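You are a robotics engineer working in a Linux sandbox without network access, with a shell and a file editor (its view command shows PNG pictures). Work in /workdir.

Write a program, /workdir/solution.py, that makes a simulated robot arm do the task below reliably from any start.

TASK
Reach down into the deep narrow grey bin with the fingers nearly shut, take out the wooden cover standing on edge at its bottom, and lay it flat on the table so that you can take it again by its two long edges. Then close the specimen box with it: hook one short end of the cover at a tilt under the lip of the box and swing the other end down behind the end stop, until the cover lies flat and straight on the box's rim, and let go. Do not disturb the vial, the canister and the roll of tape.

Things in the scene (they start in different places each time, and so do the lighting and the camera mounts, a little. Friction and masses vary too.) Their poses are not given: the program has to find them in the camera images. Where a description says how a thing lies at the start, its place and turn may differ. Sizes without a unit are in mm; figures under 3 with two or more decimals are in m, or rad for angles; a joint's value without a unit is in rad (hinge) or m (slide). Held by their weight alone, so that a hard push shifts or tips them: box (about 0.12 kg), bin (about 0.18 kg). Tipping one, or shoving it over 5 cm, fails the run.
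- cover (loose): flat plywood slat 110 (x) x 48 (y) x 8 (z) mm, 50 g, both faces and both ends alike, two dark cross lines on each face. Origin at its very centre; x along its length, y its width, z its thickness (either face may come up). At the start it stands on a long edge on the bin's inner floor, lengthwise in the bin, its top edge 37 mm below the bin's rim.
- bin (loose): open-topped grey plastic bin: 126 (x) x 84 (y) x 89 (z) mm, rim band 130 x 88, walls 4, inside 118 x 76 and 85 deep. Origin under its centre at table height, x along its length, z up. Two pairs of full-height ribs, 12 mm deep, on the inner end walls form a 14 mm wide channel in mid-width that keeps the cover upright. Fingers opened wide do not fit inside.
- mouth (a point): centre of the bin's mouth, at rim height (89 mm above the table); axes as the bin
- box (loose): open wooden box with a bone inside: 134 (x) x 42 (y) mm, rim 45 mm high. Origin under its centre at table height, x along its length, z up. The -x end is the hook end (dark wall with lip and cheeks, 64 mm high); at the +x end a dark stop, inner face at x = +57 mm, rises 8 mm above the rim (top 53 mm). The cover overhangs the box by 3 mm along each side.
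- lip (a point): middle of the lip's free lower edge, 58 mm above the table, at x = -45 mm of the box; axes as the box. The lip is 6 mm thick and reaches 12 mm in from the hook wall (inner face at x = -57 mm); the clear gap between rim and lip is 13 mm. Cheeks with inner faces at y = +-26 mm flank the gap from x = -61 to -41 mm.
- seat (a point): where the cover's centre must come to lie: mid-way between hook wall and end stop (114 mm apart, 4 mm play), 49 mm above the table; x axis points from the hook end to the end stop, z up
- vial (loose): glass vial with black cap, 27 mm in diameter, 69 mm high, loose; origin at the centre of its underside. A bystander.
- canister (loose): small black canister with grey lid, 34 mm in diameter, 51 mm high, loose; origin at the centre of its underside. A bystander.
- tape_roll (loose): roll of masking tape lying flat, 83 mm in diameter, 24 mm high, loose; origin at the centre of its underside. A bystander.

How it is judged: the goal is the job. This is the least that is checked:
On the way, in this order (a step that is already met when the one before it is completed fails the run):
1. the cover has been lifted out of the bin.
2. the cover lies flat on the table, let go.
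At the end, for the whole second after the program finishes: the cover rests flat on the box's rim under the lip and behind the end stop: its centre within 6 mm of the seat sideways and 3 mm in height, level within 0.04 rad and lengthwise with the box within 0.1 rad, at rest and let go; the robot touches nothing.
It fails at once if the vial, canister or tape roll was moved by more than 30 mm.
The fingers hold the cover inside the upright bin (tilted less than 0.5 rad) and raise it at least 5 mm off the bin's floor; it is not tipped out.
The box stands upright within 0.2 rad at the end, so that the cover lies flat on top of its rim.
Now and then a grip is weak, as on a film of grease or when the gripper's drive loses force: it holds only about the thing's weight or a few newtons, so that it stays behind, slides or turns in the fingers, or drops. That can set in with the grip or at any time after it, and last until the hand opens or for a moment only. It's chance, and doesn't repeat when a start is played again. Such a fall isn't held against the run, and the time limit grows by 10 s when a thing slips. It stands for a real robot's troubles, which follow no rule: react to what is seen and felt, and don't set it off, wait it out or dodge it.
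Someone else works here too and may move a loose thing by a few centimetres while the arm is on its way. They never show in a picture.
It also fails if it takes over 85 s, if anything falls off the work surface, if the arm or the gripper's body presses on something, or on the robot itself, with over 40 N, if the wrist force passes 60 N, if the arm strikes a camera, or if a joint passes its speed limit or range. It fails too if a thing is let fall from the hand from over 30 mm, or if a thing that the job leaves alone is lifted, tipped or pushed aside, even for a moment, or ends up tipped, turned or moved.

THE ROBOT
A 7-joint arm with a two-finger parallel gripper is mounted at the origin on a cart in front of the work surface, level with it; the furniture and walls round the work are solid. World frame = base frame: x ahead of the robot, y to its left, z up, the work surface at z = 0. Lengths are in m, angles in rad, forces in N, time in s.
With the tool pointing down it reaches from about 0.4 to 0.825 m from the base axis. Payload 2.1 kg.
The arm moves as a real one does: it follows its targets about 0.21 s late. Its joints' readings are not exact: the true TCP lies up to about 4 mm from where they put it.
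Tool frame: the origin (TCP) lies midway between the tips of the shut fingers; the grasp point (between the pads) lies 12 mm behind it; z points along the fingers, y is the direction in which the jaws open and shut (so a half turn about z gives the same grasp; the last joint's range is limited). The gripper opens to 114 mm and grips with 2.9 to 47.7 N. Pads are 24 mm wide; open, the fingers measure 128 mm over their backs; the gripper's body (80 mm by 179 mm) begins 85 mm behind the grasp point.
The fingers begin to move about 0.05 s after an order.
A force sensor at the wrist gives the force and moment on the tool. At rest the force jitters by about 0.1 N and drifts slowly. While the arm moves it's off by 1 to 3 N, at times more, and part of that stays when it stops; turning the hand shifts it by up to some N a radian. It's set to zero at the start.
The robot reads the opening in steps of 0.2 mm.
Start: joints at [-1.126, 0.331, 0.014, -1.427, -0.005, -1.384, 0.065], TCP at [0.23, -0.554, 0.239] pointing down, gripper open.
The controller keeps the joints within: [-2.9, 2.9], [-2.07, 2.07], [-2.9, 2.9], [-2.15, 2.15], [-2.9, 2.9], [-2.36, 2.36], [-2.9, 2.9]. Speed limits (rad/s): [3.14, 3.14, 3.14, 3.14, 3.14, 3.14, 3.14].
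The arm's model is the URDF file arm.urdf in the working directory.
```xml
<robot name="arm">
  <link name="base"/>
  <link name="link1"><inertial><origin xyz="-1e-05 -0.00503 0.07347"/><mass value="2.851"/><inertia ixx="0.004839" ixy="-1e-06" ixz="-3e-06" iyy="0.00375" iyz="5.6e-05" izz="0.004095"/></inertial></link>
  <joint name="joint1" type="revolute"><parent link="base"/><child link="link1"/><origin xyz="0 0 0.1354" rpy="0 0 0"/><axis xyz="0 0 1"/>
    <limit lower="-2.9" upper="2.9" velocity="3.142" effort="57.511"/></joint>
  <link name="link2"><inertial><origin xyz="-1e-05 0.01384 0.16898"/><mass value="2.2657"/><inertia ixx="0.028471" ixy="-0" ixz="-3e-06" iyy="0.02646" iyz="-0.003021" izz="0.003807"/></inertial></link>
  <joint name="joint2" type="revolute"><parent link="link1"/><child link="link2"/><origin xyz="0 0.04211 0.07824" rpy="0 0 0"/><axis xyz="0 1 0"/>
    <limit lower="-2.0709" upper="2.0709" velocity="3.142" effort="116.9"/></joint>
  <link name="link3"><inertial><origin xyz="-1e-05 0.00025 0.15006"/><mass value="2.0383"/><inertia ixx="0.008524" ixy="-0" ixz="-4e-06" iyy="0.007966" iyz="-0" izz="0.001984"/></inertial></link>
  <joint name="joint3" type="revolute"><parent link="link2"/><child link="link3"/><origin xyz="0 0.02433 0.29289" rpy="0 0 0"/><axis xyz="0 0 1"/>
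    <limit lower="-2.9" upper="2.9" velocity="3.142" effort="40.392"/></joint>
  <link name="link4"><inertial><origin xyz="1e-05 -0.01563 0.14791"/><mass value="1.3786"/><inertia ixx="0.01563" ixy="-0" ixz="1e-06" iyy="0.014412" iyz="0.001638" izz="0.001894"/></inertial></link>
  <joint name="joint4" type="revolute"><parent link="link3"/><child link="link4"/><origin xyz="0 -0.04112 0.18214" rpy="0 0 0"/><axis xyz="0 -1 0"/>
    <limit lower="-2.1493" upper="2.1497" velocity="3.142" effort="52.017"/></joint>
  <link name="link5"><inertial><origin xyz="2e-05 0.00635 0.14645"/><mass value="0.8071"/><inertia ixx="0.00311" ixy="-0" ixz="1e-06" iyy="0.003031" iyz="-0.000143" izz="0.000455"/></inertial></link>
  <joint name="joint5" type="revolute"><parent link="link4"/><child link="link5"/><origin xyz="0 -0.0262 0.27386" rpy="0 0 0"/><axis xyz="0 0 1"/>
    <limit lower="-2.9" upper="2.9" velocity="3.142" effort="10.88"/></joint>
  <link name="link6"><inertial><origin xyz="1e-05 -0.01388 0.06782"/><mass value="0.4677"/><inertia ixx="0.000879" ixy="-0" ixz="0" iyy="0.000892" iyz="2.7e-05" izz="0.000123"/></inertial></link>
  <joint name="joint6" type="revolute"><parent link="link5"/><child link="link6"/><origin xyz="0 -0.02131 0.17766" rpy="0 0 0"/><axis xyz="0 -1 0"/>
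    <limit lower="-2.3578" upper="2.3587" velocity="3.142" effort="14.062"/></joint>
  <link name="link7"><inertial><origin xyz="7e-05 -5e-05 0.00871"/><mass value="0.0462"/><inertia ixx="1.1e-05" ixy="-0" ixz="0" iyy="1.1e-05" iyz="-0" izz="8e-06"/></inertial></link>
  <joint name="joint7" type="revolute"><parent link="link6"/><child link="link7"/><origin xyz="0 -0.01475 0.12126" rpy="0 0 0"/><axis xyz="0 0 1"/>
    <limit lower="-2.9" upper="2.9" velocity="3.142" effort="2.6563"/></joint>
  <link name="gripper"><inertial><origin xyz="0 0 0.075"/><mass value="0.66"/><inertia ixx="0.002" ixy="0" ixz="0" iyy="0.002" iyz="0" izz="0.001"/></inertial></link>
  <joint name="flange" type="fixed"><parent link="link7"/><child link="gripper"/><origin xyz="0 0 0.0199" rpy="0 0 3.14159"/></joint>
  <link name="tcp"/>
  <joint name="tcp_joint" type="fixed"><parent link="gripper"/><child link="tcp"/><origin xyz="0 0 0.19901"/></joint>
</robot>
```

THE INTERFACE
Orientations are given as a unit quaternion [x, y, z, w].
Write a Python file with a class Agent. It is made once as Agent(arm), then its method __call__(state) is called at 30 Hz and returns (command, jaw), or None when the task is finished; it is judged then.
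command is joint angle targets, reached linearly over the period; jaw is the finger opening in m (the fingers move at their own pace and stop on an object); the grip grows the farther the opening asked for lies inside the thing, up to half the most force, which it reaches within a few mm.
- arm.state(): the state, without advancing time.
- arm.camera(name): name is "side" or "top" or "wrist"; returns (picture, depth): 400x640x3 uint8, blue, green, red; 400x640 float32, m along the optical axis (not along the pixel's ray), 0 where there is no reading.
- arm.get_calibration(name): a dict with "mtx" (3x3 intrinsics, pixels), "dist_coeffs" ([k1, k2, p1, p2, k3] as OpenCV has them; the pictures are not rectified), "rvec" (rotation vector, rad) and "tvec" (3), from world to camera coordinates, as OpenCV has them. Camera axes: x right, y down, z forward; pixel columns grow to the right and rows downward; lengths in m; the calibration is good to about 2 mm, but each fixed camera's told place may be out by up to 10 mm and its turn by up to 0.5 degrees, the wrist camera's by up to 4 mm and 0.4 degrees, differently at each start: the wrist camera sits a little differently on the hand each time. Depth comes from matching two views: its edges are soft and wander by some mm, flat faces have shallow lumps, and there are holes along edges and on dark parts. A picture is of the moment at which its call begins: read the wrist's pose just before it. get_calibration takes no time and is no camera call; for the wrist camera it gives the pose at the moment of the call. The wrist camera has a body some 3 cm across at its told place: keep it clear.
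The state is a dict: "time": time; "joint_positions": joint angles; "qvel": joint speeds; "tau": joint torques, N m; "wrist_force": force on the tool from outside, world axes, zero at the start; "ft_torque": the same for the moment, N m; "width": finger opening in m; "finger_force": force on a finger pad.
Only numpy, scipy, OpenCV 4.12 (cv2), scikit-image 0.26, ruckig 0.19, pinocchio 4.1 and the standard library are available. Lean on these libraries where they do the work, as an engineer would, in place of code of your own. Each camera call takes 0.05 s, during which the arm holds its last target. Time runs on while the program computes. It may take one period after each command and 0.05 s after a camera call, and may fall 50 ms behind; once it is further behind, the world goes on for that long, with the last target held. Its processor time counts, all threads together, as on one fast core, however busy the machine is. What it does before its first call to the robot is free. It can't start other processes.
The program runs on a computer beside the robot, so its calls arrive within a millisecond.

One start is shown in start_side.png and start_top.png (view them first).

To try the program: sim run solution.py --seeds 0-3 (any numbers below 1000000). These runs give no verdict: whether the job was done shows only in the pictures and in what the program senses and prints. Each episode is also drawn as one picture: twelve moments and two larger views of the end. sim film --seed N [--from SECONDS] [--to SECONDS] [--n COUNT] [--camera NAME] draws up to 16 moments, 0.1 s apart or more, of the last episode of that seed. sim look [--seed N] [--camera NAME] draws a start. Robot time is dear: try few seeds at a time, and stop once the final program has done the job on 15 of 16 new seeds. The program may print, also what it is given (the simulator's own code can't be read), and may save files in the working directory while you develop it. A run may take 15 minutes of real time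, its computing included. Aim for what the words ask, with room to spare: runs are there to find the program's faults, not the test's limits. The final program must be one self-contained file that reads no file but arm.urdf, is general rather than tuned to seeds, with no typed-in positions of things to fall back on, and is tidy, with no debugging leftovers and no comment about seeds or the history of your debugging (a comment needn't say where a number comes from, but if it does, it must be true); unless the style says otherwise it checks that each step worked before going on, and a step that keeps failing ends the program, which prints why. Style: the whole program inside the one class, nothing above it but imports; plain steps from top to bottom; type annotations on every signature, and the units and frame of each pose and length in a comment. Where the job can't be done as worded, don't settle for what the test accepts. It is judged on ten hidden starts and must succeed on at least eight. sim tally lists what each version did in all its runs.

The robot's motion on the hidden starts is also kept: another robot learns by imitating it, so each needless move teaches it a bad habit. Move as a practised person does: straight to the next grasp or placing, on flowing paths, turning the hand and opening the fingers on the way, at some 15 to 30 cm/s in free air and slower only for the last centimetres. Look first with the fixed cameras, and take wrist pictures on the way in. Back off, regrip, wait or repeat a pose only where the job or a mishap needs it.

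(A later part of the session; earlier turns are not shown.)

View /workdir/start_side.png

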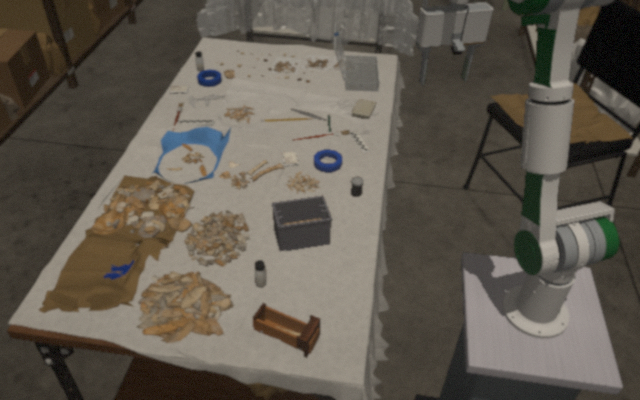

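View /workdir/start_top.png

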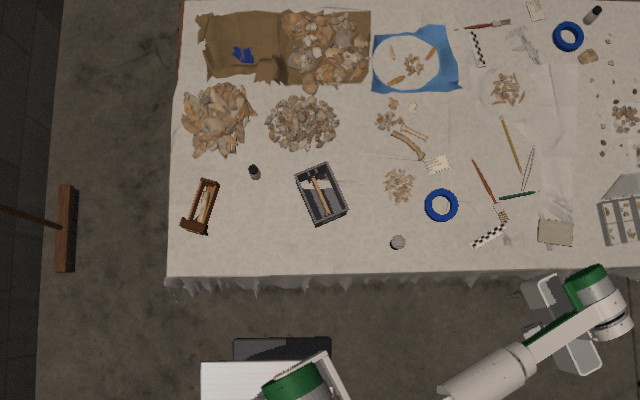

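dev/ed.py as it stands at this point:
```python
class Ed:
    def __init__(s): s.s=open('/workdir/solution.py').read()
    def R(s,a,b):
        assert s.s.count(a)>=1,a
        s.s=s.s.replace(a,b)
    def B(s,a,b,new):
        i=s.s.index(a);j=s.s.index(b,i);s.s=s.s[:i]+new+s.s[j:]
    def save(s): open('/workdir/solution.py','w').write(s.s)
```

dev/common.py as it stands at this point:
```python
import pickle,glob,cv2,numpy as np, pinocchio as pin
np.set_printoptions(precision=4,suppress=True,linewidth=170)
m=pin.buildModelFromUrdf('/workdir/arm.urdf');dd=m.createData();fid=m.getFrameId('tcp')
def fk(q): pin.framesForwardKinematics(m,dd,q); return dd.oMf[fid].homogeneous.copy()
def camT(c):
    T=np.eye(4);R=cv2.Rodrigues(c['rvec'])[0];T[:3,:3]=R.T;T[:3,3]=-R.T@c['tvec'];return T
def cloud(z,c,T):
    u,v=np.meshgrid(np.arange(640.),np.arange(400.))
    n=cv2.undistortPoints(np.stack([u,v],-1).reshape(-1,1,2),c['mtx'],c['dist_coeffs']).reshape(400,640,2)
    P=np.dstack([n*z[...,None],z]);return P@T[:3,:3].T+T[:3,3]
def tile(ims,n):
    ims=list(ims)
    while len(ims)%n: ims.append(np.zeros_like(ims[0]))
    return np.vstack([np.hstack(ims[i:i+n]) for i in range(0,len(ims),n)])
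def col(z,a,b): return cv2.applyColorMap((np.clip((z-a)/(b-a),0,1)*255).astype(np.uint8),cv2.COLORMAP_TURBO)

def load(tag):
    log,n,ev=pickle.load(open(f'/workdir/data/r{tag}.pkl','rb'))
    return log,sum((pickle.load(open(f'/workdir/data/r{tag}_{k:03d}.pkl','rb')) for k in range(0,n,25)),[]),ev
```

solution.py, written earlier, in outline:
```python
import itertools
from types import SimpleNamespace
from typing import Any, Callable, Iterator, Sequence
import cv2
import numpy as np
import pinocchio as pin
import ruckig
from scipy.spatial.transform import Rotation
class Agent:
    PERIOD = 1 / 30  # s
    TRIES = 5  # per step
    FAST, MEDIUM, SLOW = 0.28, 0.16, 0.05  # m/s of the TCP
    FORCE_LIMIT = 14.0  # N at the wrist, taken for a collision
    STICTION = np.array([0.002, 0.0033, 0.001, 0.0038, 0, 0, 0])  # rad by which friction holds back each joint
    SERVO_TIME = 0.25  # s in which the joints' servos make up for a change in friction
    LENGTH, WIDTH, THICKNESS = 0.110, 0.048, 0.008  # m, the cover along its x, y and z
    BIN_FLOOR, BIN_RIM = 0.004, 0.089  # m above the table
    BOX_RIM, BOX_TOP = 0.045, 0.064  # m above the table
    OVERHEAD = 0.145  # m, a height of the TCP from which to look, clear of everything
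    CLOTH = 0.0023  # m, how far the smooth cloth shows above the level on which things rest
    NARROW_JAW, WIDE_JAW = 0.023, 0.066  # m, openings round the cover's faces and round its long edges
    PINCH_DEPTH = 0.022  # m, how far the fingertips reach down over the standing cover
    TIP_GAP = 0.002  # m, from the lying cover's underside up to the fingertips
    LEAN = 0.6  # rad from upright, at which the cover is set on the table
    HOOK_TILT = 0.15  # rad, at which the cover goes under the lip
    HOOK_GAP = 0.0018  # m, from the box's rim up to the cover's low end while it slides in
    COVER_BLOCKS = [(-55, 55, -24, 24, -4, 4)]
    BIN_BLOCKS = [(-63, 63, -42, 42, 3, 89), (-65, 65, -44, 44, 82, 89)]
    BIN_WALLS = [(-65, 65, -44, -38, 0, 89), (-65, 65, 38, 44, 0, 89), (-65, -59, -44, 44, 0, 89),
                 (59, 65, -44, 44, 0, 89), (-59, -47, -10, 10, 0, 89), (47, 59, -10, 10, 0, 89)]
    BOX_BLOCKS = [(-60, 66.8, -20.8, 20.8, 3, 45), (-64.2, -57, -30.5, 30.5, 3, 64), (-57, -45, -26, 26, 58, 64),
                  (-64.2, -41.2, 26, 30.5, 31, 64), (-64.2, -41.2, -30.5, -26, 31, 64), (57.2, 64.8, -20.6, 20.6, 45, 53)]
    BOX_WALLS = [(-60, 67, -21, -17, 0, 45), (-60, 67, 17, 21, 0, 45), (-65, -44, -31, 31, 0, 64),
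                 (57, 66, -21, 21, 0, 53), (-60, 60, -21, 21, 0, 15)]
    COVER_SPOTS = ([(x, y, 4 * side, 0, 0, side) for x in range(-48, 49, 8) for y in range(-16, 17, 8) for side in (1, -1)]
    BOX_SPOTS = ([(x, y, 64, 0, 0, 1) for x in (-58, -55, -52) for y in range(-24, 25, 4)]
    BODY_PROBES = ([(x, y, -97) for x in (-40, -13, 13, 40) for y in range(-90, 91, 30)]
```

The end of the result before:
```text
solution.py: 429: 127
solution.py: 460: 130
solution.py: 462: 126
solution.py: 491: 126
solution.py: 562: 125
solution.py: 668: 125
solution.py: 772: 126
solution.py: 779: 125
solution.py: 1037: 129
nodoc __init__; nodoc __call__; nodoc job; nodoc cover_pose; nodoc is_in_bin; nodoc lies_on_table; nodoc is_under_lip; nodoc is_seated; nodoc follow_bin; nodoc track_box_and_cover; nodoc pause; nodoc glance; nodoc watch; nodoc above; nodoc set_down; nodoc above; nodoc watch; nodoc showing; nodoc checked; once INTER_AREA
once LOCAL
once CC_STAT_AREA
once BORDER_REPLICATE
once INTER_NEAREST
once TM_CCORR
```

```bash
cd /workdir && awk '{ if (length($0)>120) print FNR": "$0 }' solution.py
```

```text
47:                   (-64.2, -41.2, 26, 30.5, 31, 64), (-64.2, -41.2, -30.5, -26, 31, 64), (57.2, 64.8, -20.6, 20.6, 45, 53)]
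52:     COVER_SPOTS = ([(x, y, 4 * side, 0, 0, side) for x in range(-48, 49, 8) for y in range(-16, 17, 8) for side in (1, -1)]
227:         yield from self.close_in(lambda: self.cover @ grip.pose, watch, self.MEDIUM if from_overhead else 0.1, near=0.02)
310:         """The tool's pose that puts the cover's low end at x (m, box frame), a gap (m) above the rim, at a tilt (rad)."""
396:         return self.is_under_lip() or (not self.is_pinched() and abs(self.held[2, 0]) < 0.4 and abs(self.held[0, 3]) < 0.02)
420:         return np.hypot(x, y) < 0.005 and abs(z) < 0.0025 and np.hypot(*cover[:2, 2]) < 0.035 and abs(cover[1, 0]) < 0.08
429:         kinds = [(self.pose(roll=np.pi / 2), self.WIDTH / 2, self.THICKNESS, self.NARROW_JAW, (self.PINCH_DEPTH, 0.015, 0.01)),
460:         if (self.inside(points, self.bin, self.BIN_WALLS, 0.0015) | self.inside(points, self.box, self.BOX_BLOCKS, 0.0015)).any():
462:         known = (self.inside(points, self.bin, self.BIN_BLOCKS, 0.025) | self.inside(points, self.box, self.BOX_BLOCKS, 0.025)
491:         return max(tools, key=lambda tool: -4 * tool[:3, 2] @ upright[:3, 2] + tool[:2, 0] @ (outward + 0.6 * upright[:2, 0]))
541:             self.mount = self.blend(self.mount, self.told_mount @ np.linalg.inv(shift), quality ** 4 / self.mount_weight)
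562:                 other, rating = self.fit(view, parts, guess, [0.003, 0.003, 0.0015, 0.001, 0.001, 0.025], self.darker, spots)
584:         self.box, found = self.follow(self.hiding(view, hidden), self.box, self.BOX_BLOCKS, self.BOX_WALLS, self.BOX_SPOTS)
668:             maps = cv2.initUndistortRectifyMap(lens, calibration["dist_coeffs"], None, lens, depth.shape[::-1], cv2.CV_32FC1)
670:             self.rectifiers[name] = maps, np.float32(np.dstack([columns, rows, np.ones_like(rows)]) @ np.linalg.inv(lens).T)
682:         near = (np.linalg.norm(few[:, :2] - origin, axis=1) < (0.25 if name == "wrist" else 0.6)) & (abs(few[:, 2]) < 0.03)
689:                 plane = np.linalg.solve(terms[flat].T @ terms[flat] + np.diag([0.1, 0.1, 0]), terms[flat].T @ few[flat, 2])
741:         upright = cv2.resize(cv2.dilate(fine, np.ones((4, 4), np.uint8)), (2 * half + 1,) * 2, interpolation=cv2.INTER_AREA)
772:             pull = np.c_[normals, -(normals * seen[:, :2]).sum(1) / seen[:, 2]] * view.lens[0, 0] / seen[:, 2:] @ pose[:3, :3]
779:             rise = ((colours[:, 3:-2] - colours[:, 2:-3]) * (outer - inner)).sum(2) / (((outer - inner) ** 2).sum(2) + 0.002)
808:         quality = matched.sum() / np.maximum(matched, np.where((behind > seen[:, 2] + 0.4) | (behind == 0), 0.3, 1)).sum()
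882:         wedge = np.array([(x, y, z) for x in (-11.7, 11.7) for y, z in ((2.9, -0.5), (6.8, -0.5), (2.9, -99), (10.9, -99))])
931:         return sum((stroke.shift * (1 - stroke.profile.at_time(stroke.time)[0][0]) for stroke in self.strokes), np.zeros(6))
1037:             joints = joints + mobility @ jacobian.T @ np.linalg.solve(jacobian @ mobility @ jacobian.T + 1e-5 * np.eye(6), error)
1048:         return pin.SE3(pin.rpy.rpyToMatrix(float(roll), float(pitch), float(yaw)), np.array([x, y, z], float)).homogeneous
```

```bash
cd /workdir && python3 - <<'E'
import sys;sys.path.insert(0,'dev')
from ed import Ed
e=Ed()
e.R("(-64.2, -41.2, -30.5, -26, 31, 64), (57.2,","(-64.2, -41.2, -30.5, -26, 31, 64),\n                  (57.2,")
e.R("    COVER_SPOTS = ([(x, y, 4 * side, 0, 0, side) for x in range(-48, 49, 8) for y in range(-16, 17, 8) for side in (1, -1)]",
    "    COVER_SPOTS = ([(x, y, 4 * up, 0, 0, up) for x in range(-48, 49, 8) for y in range(-16, 17, 8) for up in (1, -1)]")
e.R("        yield from self.close_in(lambda: self.cover @ grip.pose, watch, self.MEDIUM if from_overhead else 0.1, near=0.02)",
    "        speed = self.MEDIUM if from_overhead else 0.1  # m/s\n        yield from self.close_in(lambda: self.cover @ grip.pose, watch, speed, near=0.02)")
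e.R('''puts the cover's low end at x (m, box frame), a gap (m) above the rim, at a tilt (rad)."""''','''puts the tilted cover's low end at x (m, box frame), a gap (m) above the rim."""''')
e.R("        return self.is_under_lip() or (not self.is_pinched() and abs(self.held[2, 0]) < 0.4 and abs(self.held[0, 3]) < 0.02)",
    "        square = abs(self.held[2, 0]) < 0.4 and abs(self.held[0, 3]) < 0.02\n        return self.is_under_lip() or (square and not self.is_pinched())")
e.R("        return np.hypot(x, y) < 0.005 and abs(z) < 0.0025 and np.hypot(*cover[:2, 2]) < 0.035 and abs(cover[1, 0]) < 0.08",
    "        level, straight = np.hypot(*cover[:2, 2]) < 0.035, abs(cover[1, 0]) < 0.08\n        return np.hypot(x, y) < 0.005 and abs(z) < 0.0025 and level and straight")
e.R("self.NARROW_JAW, (self.PINCH_DEPTH, 0.015, 0.01)),","self.NARROW_JAW,\n                  (self.PINCH_DEPTH, 0.015, 0.01)),")
e.B("        if (self.inside(points, self.bin, self.BIN_WALLS, 0.0015)","        mapped =",
'''        if any(self.inside(points, pose, blocks, 0.0015).any()
               for pose, blocks in ((self.bin, self.BIN_WALLS), (self.box, self.BOX_BLOCKS))):
            return False
        things = (self.bin, self.BIN_BLOCKS), (self.box, self.BOX_BLOCKS), (self.cover, self.COVER_BLOCKS)
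        known = np.any([self.inside(points, pose, blocks, 0.025) for pose, blocks in things], axis=0)
''')
e.R('''        outward = cover[:2, 3] / np.linalg.norm(cover[:2, 3])
        return max(tools, key=lambda tool: -4 * tool[:3, 2] @ upright[:3, 2] + tool[:2, 0] @ (outward + 0.6 * upright[:2, 0]))''',
'''        heading = cover[:2, 3] / np.linalg.norm(cover[:2, 3]) + 0.6 * upright[:2, 0]
        return max(tools, key=lambda tool: -4 * tool[:3, 2] @ upright[:3, 2] + tool[:2, 0] @ heading)''')
e.R("            self.mount = self.blend(self.mount, self.told_mount @ np.linalg.inv(shift), quality ** 4 / self.mount_weight)",
    "            share = quality ** 4 / self.mount_weight\n            self.mount = self.blend(self.mount, self.told_mount @ np.linalg.inv(shift), share)")
e.R("[0.003, 0.003, 0.0015, 0.001, 0.001, 0.025], self.darker, spots)","[0.003, 0.003, 0.0015, 0.001, 0.001, 0.025],\n                                         self.darker, spots)")
e.R("        self.box, found = self.follow(self.hiding(view, hidden), self.box,","        view = self.hiding(view, hidden)\n        self.box, found = self.follow(view, self.box,")
e.B("            maps = cv2.initUndistortRectifyMap","        maps, rays = self.rect",
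'''            size = depth.shape[::-1]
            maps = cv2.initUndistortRectifyMap(lens, calibration["dist_coeffs"], None, lens, size, cv2.CV_32FC1)
            rows, columns = np.mgrid[:size[1]:2, :size[0]:2]
            rays = np.dstack([columns, rows, np.ones_like(rows)]) @ np.linalg.inv(lens).T
            self.rectifiers[name] = maps, np.float32(rays)
''')
e.R('''        origin = hand[:2, 3] if name == "wrist" else camera[:2, 3]
        near = (np.linalg.norm(few[:, :2] - origin, axis=1) < (0.25 if name == "wrist" else 0.6)) & (abs(few[:, 2]) < 0.03)''',
'''        origin, radius = (hand[:2, 3], 0.25) if name == "wrist" else (camera[:2, 3], 0.6)  # m, world frame
        near = (np.linalg.norm(few[:, :2] - origin, axis=1) < radius) & (abs(few[:, 2]) < 0.03)''')
e.R("np.diag([0.1, 0.1, 0]), terms[flat].T @ few[flat, 2])","np.diag([0.1, 0.1, 0]),\n                                        terms[flat].T @ few[flat, 2])")
e.R("        upright = cv2.resize(cv2.dilate(fine, np.ones((4, 4), np.uint8)), (2 * half + 1,) * 2, interpolation=cv2.INTER_AREA)",
    "        fine = cv2.dilate(fine, np.ones((4, 4), np.uint8))\n        upright = cv2.resize(fine, (2 * half + 1,) * 2, interpolation=cv2.INTER_AREA)")
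e.R("            pull = np.c_[normals, -(normals * seen[:, :2]).sum(1) / seen[:, 2]] * view.lens[0, 0] / seen[:, 2:] @ pose[:3, :3]",
    "            scale = view.lens[0, 0] / seen[:, 2:]  # pixels per m\n            pull = scale * np.c_[normals, -(normals * seen[:, :2]).sum(1) / seen[:, 2]] @ pose[:3, :3]")
e.R("            rise = ((colours[:, 3:-2] - colours[:, 2:-3]) * (outer - inner)).sum(2) / (((outer - inner) ** 2).sum(2) + 0.002)",
    "            jump = outer - inner\n            rise = ((colours[:, 3:-2] - colours[:, 2:-3]) * jump).sum(2) / ((jump ** 2).sum(2) + 0.002)")
e.R("        quality = matched.sum() / np.maximum(matched, np.where((behind > seen[:, 2] + 0.4) | (behind == 0), 0.3, 1)).sum()",
    "        off_table = (behind > seen[:, 2] + 0.4) | (behind == 0)  # a border missed against the floor counts for less\n        quality = matched.sum() / np.maximum(matched, np.where(off_table, 0.3, 1)).sum()")
e.R("        wedge = np.array([(x, y, z) for x in (-11.7, 11.7) for y, z in ((2.9, -0.5), (6.8, -0.5), (2.9, -99), (10.9, -99))])",
    "        profile = (2.9, -0.5), (6.8, -0.5), (2.9, -99), (10.9, -99)  # mm, y and z of a shut finger\n        wedge = np.array([(x, y, z) for x in (-11.7, 11.7) for y, z in profile])")
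e.R("        return sum((stroke.shift * (1 - stroke.profile.at_time(stroke.time)[0][0]) for stroke in self.strokes), np.zeros(6))",
    "        rests = [stroke.shift * (1 - stroke.profile.at_time(stroke.time)[0][0]) for stroke in self.strokes]\n        return sum(rests, np.zeros(6))")
e.R("            joints = joints + mobility @ jacobian.T @ np.linalg.solve(jacobian @ mobility @ jacobian.T + 1e-5 * np.eye(6), error)",
    "            weighted = mobility @ jacobian.T\n            joints = joints + weighted @ np.linalg.solve(jacobian @ weighted + 1e-5 * np.eye(6), error)")
e.R("        return pin.SE3(pin.rpy.rpyToMatrix(float(roll), float(pitch), float(yaw)), np.array([x, y, z], float)).homogeneous",
    "        turn = pin.rpy.rpyToMatrix(float(roll), float(pitch), float(yaw))\n        return pin.SE3(turn, np.array([x, y, z], float)).homogeneous")
e.save()
E
awk '{ if (length($0)>120) print FNR": "$0 }' solution.py; python3 -m pyflakes solution.py; sim run solution.py --seeds 100-103
```

```text
seed 100: ran (17.81 s, 1.54 s of it while the program computed)
  peaks (forces smoothed over 0.04 s; joint_speed as a share of its limit): {'wrist_N': 1.82, 'joint_speed': 0.5}
  printed:
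    The box is closed.
seed 101: ran (18.41 s, 1.54 s of it while the program computed)
  peaks (forces smoothed over 0.04 s; joint_speed as a share of its limit): {'wrist_N': 2.21, 'joint_speed': 0.55}
  printed:
    The box is closed.
seed 102: ran (18.28 s, 1.58 s of it while the program computed)
  peaks (forces smoothed over 0.04 s; joint_speed as a share of its limit): {'wrist_N': 1.66, 'joint_speed': 0.47}; upsets: ['box was moved 26 mm at 6.8 s']
  printed:
    The box is closed.
seed 103: ran (19.32 s, 2.26 s of it while the program computed)
  peaks (forces smoothed over 0.04 s; joint_speed as a share of its limit): {'wrist_N': 2.02, 'joint_speed': 0.5}; upsets: ['box was moved 18 mm at 3.7 s']
  printed:
    The box is closed.
seed 100 drawn, picture: /workdir/pics/film_38_100.png
seed 101 drawn, picture: /workdir/pics/film_38_101.png
seed 102 drawn, picture: /workdir/pics/film_38_102.png
seed 103 drawn, picture: /workdir/pics/film_38_103.png
4 run
```

```bash
cd /workdir && cat > dev/ends.py <<'E'
import sys,cv2,glob,numpy as np
ims=[]
for s in sys.argv[1:]:
    f=max(glob.glob(f'/workdir/pics/film_*_{s}.png'),key=lambda p:int(p.split('_')[1]));im=cv2.imread(f)[675:].copy()
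    cv2.putText(im,s,(500,30),0,1,(0,0,255),2);ims.append(cv2.resize(im,None,fx=.8,fy=.8,interpolation=cv2.INTER_AREA))
while len(ims)%2: ims.append(ims[0]*0)
cv2.imwrite('/workdir/pics/ends.png',np.vstack([np.hstack(ims[i:i+2]) for i in range(0,len(ims),2)]))
E
python3 dev/ends.py 100 101 102 103; nproc; cat dev/off.py
```

View /workdir/pics/ends.png

```text
4
from common import *
import sys,time;sys.path.insert(0,'/workdir')
from solution import Agent
class Fake:
    def __init__(s,st,cal): s.st=st;s.cal=cal;s.pic={}
    def state(s): return s.st
    def get_calibration(s,n): return s.cal[n]
    def camera(s,n): return s.pic[n]
def xyy(T): return np.r_[T[:3,3]*1000,np.arctan2(T[1,0],T[0,0])].round(3)
def dm(a): return (pin.log6(np.linalg.inv(a.told_mount)@a.mount).vector*1000).round(2)
def spy(a,out):
    f=a.fit
    def g(view,parts,guess,*r,**k):
        t=time.process_time();p,q=f(view,parts,guess,*r,**k);out.append((len(parts),round(q,2),round((time.process_time()-t)*1000)));return p,q
    a.fit=g
if __name__=='__main__':
  ims=[]
  for f in sorted(glob.glob('data/g*.pkl')):
    d=pickle.load(open(f,'rb'));arm=Fake(d['state'],{n:d[n][1] for n in('top','wrist')});arm.pic={n:d[n][0] for n in('top','wrist')}
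    a=Agent(arm);o=[];spy(a,o);t=time.process_time();a.survey();t1=time.process_time();v=a.look('wrist');t2=time.process_time();a.calibrate(v)
    a.hand=lambda:a.bin;a.goal[3]=(xyy(a.bin)[3]+np.pi/2)%np.pi-np.pi/2;t3=time.process_time();site,side=a.choose_site();t4=time.process_time()
    print(xyy(a.bin),xyy(a.box),round(t1-t,3),round(t2-t1,3),round(t4-t3,3),o,dm(a),xyy(site),side)
    im=col(np.nan_to_num(a.heights),0,.1);im[a.heights==0]=200;im[np.isnan(a.heights)]=0;im=cv2.resize(im,None,fx=3,fy=3,interpolation=0)
    for T,b in((site,(-55,55,-24,24,0,0)),(a.drawn_back(site,side),(-40,40,-90,90,-185,-97)),(a.bin,a.BIN_BLOCKS[1]),(a.box,a.BOX_BLOCKS[0]),(a.box,a.BOX_BLOCKS[1])):
        P=a.move(T,a.solid([b])[0]);u=np.int32(((P[:,:2]-a.MAP_CORNER)/a.CELL*3+1)[:,::-1]);cv2.polylines(im,[cv2.convexHull(u)],True,(255,0,255))
    ims.append(im[::-1,::-1][60:450,250:850])
  cv2.imwrite('pics/a.png',tile(ims,3))
  log,pics=pickle.load(open('data/ex.pkl','rb'))
  arm=Fake(pics[1]['s'],{'wrist':pics[1]['c'],'top':pics[0]['c']});arm.pic['top']=(pics[0]['im'],pics[0]['z']);a=Agent(arm);a.survey();o=[];spy(a,o)
  for i,p in enumerate(pics):
    if p['n']!='wrist':continue
    arm.st=p['s'];arm.pic['wrist']=(p['im'],p['z']);a.jaw=p['s']['width'];o.clear();t=time.process_time();v=a.look('wrist');t=time.process_time()-t;a.calibrate(v);a.follow_bin(v);a.follow_box(v)
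    print(i,round(t,3),o,dm(a),xyy(a.bin),xyy(a.box),round(a.table*1000,1))
    if i in(3,4,5,21,22): o.clear();print('   cover',a.find_cover(v),o,(np.linalg.inv(a.bin)@a.cover)[:3,3]*1000)
```

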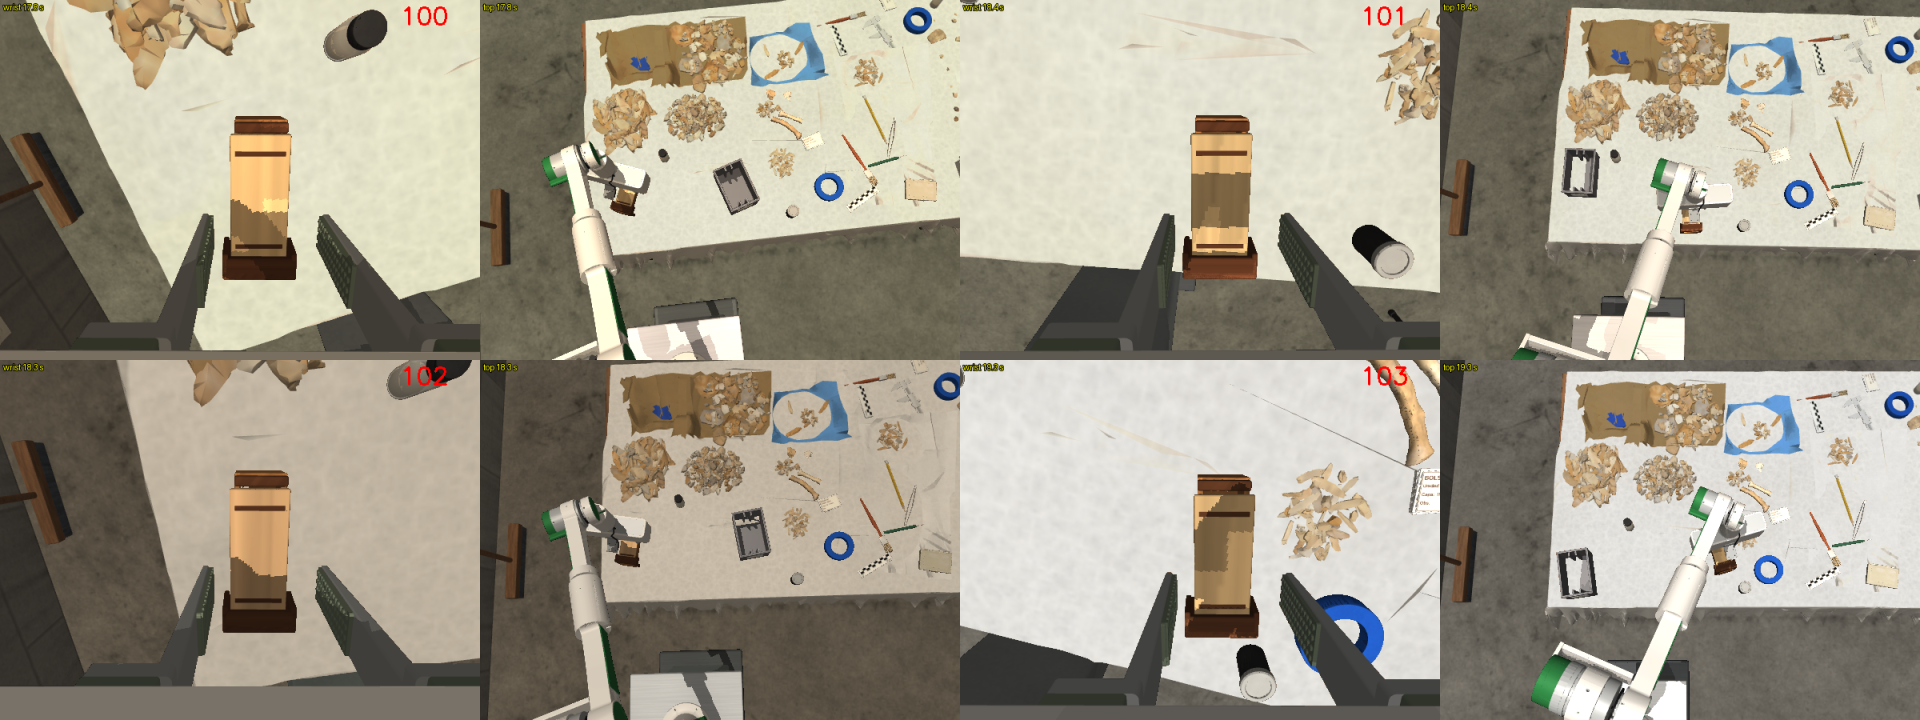

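```bash
cd /workdir && sim run solution.py --seeds 104; cat > dev/prof.py <<'E'
from common import *
import sys,time,resource;sys.path.insert(0,'/workdir')
from solution import Agent
from off import Fake
import cProfile,pstats
log,pics,ev=load('68668')
w=[p for p in pics if p['n']=='wrist']
arm=Fake(pics[0]['s'],{'wrist':w[0]['c'],'top':pics[0]['c']});arm.pic['top']=(pics[0]['im'],pics[0]['z'])
arm.st=w[0]['s'];a=Agent(arm);arm.st=pics[0]['s']
def T(f):
    r0=resource.getrusage(0);t=time.process_time();w0=time.time();r=f();r1=resource.getrusage(0)
    return r,f"{(time.process_time()-t)*1000:.0f}ms(wall {(time.time()-w0)*1000:.0f},sys {(r1.ru_stime-r0.ru_stime)*1000:.0f})"
print('survey',T(a.survey)[1])
pr=cProfile.Profile()
for i,p in enumerate(pics[1:],1):
    b=pics[i-1]['after'];a.bin,a.box,a.cover,a.held,a.mount=b['bin'],b['box'],b['cover'],p['after']['held'],b['mount']
    arm.st=a.state=p['s'];arm.cal[p['n']]=p['c'];arm.pic[p['n']]=(p['im'],p['z']);a.jaw=p['s']['width']
    if len(sys.argv)>1: pr.enable()
    v,t=T(lambda:a.look(p['n']));o=[t]
    if p['n']=='top': o.append('site '+T(a.choose_site)[1])
    elif a.held is None:
        o.append('cal '+T(lambda:a.calibrate(v))[1])
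        if a.is_in_bin(): o.append('bin '+T(lambda:a.track_bin(v))[1])
        o.append('box '+T(lambda:a.track_box(v))[1]);o.append('grip '+T(a.choose_grip)[1] if i<16 else '')
    else: o.append('both '+T(lambda:a.track_box_and_cover(v))[1])
    pr.disable()
    print(i,p['n'],*o)
if len(sys.argv)>1: pstats.Stats(pr).sort_stats('tottime').print_stats(25)
E
python3 dev/prof.py; env | grep -i -E 'thread|omp|malloc'
```

```text
seed 104: ran (17.08 s, 0.45 s of it while the program computed)
  peaks (forces smoothed over 0.04 s; joint_speed as a share of its limit): {'wrist_N': 1.77, 'joint_speed': 0.53}
  printed:
    The box is closed.
seed 104 drawn, picture: /workdir/pics/film_39_104.png
1 run
survey 383ms(wall 250,sys 5)
1 wrist 26ms(wall 18,sys 4) cal 15ms(wall 7,sys 0) bin 1ms(wall 1,sys 0) box 14ms(wall 6,sys 0) grip 1ms(wall 2,sys 0)
2 wrist 56ms(wall 28,sys 4) cal 15ms(wall 7,sys 0) bin 1ms(wall 1,sys 0) box 15ms(wall 7,sys 0) grip 1ms(wall 1,sys 0)
3 wrist 26ms(wall 14,sys 0) cal 14ms(wall 7,sys 0) bin 269ms(wall 147,sys 0) box 10ms(wall 6,sys 0) grip 5ms(wall 1,sys 0)
4 wrist 25ms(wall 13,sys 0) cal 10ms(wall 6,sys 0) bin 252ms(wall 124,sys 0) box 16ms(wall 8,sys 0) grip 1ms(wall 1,sys 0)
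5 wrist 25ms(wall 13,sys 0) cal 14ms(wall 6,sys 0) bin 32ms(wall 11,sys 0) box 14ms(wall 6,sys 0) grip 1ms(wall 1,sys 0)
6 wrist 44ms(wall 12,sys 0) cal 14ms(wall 6,sys 0) bin 35ms(wall 11,sys 0) box 1ms(wall 1,sys 0) grip 1ms(wall 1,sys 0)
7 wrist 44ms(wall 12,sys 0) cal 14ms(wall 6,sys 0) bin 34ms(wall 10,sys 0) box 1ms(wall 1,sys 0) grip 1ms(wall 1,sys 0)
8 wrist 48ms(wall 16,sys 4) cal 22ms(wall 6,sys 0) bin 35ms(wall 11,sys 0) box 1ms(wall 1,sys 0) grip 1ms(wall 1,sys 0)
9 top 37ms(wall 13,sys 0) site 90ms(wall 32,sys 0)
10 wrist 32ms(wall 16,sys 4) both 10ms(wall 6,sys 0)
11 wrist 24ms(wall 12,sys 0) both 15ms(wall 7,sys 0)
12 wrist 25ms(wall 13,sys 0) both 14ms(wall 6,sys 0)
13 wrist 25ms(wall 13,sys 0) both 17ms(wall 9,sys 0)
14 wrist 25ms(wall 13,sys 0) cal 10ms(wall 6,sys 0) bin 22ms(wall 10,sys 0) box 1ms(wall 1,sys 0) grip 1ms(wall 1,sys 0)
15 wrist 31ms(wall 15,sys 0) cal 14ms(wall 6,sys 0) box 11ms(wall 7,sys 0) grip 5ms(wall 1,sys 0)
16 wrist 25ms(wall 13,sys 0) both 228ms(wall 114,sys 0)
17 wrist 45ms(wall 13,sys 0) both 37ms(wall 13,sys 0)
18 wrist 37ms(wall 13,sys 0) both 37ms(wall 13,sys 0)
19 wrist 46ms(wall 14,sys 0) both 37ms(wall 13,sys 0)
20 wrist 47ms(wall 15,sys 0) both 36ms(wall 12,sys 0)
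21 wrist 48ms(wall 16,sys 0) both 23ms(wall 7,sys 0)
22 wrist 36ms(wall 14,sys 0) both 35ms(wall 13,sys 0)
23 wrist 47ms(wall 15,sys 4) both 28ms(wall 12,sys 0)
24 wrist 47ms(wall 15,sys 0) cal 22ms(wall 7,sys 0) box 297ms(wall 115,sys 0)
```

```bash
cd /workdir && OPENBLAS_NUM_THREADS=1 python3 dev/prof.py p | cut -c1-170
```

```text
survey 226ms(wall 227,sys 3)
1 wrist 21ms(wall 21,sys 4) cal 8ms(wall 8,sys 0) bin 1ms(wall 1,sys 0) box 8ms(wall 8,sys 0) grip 2ms(wall 2,sys 0)
2 wrist 13ms(wall 13,sys 0) cal 7ms(wall 7,sys 0) bin 1ms(wall 1,sys 0) box 9ms(wall 9,sys 0) grip 2ms(wall 2,sys 0)
3 wrist 14ms(wall 14,sys 0) cal 8ms(wall 8,sys 0) bin 111ms(wall 111,sys 0) box 8ms(wall 8,sys 0) grip 2ms(wall 2,sys 0)
4 wrist 14ms(wall 14,sys 0) cal 7ms(wall 7,sys 0) bin 115ms(wall 115,sys 0) box 9ms(wall 9,sys 0) grip 2ms(wall 2,sys 0)
5 wrist 14ms(wall 14,sys 0) cal 7ms(wall 7,sys 0) bin 13ms(wall 13,sys 0) box 8ms(wall 8,sys 0) grip 2ms(wall 2,sys 0)
6 wrist 13ms(wall 13,sys 0) cal 7ms(wall 7,sys 0) bin 13ms(wall 13,sys 0) box 2ms(wall 2,sys 0) grip 2ms(wall 2,sys 0)
7 wrist 14ms(wall 14,sys 0) cal 7ms(wall 7,sys 0) bin 13ms(wall 13,sys 0) box 1ms(wall 1,sys 0) grip 2ms(wall 2,sys 0)
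8 wrist 13ms(wall 13,sys 0) cal 7ms(wall 7,sys 0) bin 13ms(wall 13,sys 0) box 1ms(wall 1,sys 0) grip 2ms(wall 2,sys 0)
9 top 14ms(wall 14,sys 0) site 32ms(wall 32,sys 0)
10 wrist 14ms(wall 14,sys 0) both 8ms(wall 8,sys 0)
11 wrist 13ms(wall 13,sys 0) both 8ms(wall 8,sys 0)
12 wrist 13ms(wall 13,sys 3) both 8ms(wall 8,sys 0)
13 wrist 15ms(wall 15,sys 0) both 9ms(wall 9,sys 0)
14 wrist 14ms(wall 14,sys 0) cal 7ms(wall 7,sys 0) bin 11ms(wall 11,sys 0) box 1ms(wall 1,sys 0) grip 2ms(wall 2,sys 0)
15 wrist 14ms(wall 14,sys 0) cal 8ms(wall 8,sys 0) box 8ms(wall 8,sys 0) grip 2ms(wall 2,sys 0)
16 wrist 14ms(wall 14,sys 0) both 118ms(wall 118,sys 0)
17 wrist 13ms(wall 13,sys 0) both 16ms(wall 16,sys 0)
18 wrist 14ms(wall 14,sys 0) both 15ms(wall 15,sys 0)
19 wrist 14ms(wall 14,sys 0) both 15ms(wall 15,sys 0)
20 wrist 15ms(wall 15,sys 0) both 14ms(wall 14,sys 0)
21 wrist 16ms(wall 16,sys 0) both 8ms(wall 8,sys 0)
22 wrist 16ms(wall 16,sys 0) both 16ms(wall 16,sys 0)
23 wrist 15ms(wall 15,sys 0) both 14ms(wall 14,sys 0)
24 wrist 16ms(wall 16,sys 0) cal 8ms(wall 8,sys 0) box 116ms(wall 116,sys 0) 
         214128 function calls (213577 primitive calls) in 1.191 seconds

   Ordered by: internal time
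   List reduced from 273 to 25 due to restriction <25>

   ncalls  tottime  percall  cumtime  percall filename:lineno(function)
      132    0.349    0.003    0.349    0.003 {matchTemplate}
       61    0.128    0.002    0.386    0.006 /workdir/solution.py:770(fit)
       24    0.094    0.004    0.346    0.014 /workdir/solution.py:669(look)
       24    0.083    0.003    0.109    0.005 /workdir/solution.py:725(map_heights)
      164    0.066    0.000    0.066    0.000 {remap}
     9895    0.051    0.000    0.051    0.000 {method 'reduce' of 'numpy.ufunc' objects}
     1613    0.033    0.000    0.035    0.000 /workdir/solution.py:1086(move)
      155    0.031    0.000    0.142    0.001 /workdir/solution.py:829(silhouette)
     2066    0.030    0.000    0.081    0.000 /workdir/solution.py:913(within)
       82    0.020    0.000    0.020    0.000 {GaussianBlur}
       68    0.017    0.000    0.030    0.000 /workdir/solution.py:925(cells)
       30    0.013    0.000    0.027    0.001 /workdir/solution.py:527(clearance)
     1806    0.010    0.000    0.010    0.000 /workdir/solution.py:920(project)
      674    0.010    0.000    0.010    0.000 {convexHull}
     2196    0.009    0.000    0.009    0.000 {method 'astype' of 'numpy.ndarray' objects}
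      116    0.008    0.000    0.044    0.000 /workdir/solution.py:860(depth_gaps)
     6465    0.008    0.000    0.008    0.000 {built-in method numpy.array}
      264    0.006    0.000    0.006    0.000 {method 'partition' of 'numpy.ndarray' objects}
```

```bash
cd /workdir && OPENBLAS_NUM_THREADS=1 python3 - <<'E'
import cv2,numpy as np,time
from scipy.signal import correlate
cv2.setNumThreads(1)
r=np.random.default_rng(0)
for sh in((85,85),(70,85),(176,320)):
    a=np.float32(r.random(sh));b=np.float32(r.random((45,45)))
    ref=cv2.matchTemplate(a,b,cv2.TM_CCORR)
    for n,f in(('mt',lambda:cv2.matchTemplate(a,b,cv2.TM_CCORR)),('f2d',lambda:cv2.filter2D(a,-1,b,borderType=cv2.BORDER_CONSTANT)[22:-22,22:-22]),('sp',lambda:correlate(a,b,'valid','fft'))):
        f();t=time.process_time()
        for _ in range(30):o=f()
        print(sh,n,round((time.process_time()-t)/30*1000,2),abs(o-ref).max())
E
```

```text
(85, 85) mt 2.58 0.0
(85, 85) f2d 4.03 0.0
(85, 85) sp 0.19 0.00018310547
(70, 85) mt 2.4 0.0
(70, 85) f2d 3.8 0.0
(70, 85) sp 0.39 0.00018310547
(176, 320) mt 0.87 0.0
(176, 320) f2d 13.07 0.00024414062
(176, 320) sp 0.99 0.00036621094
```

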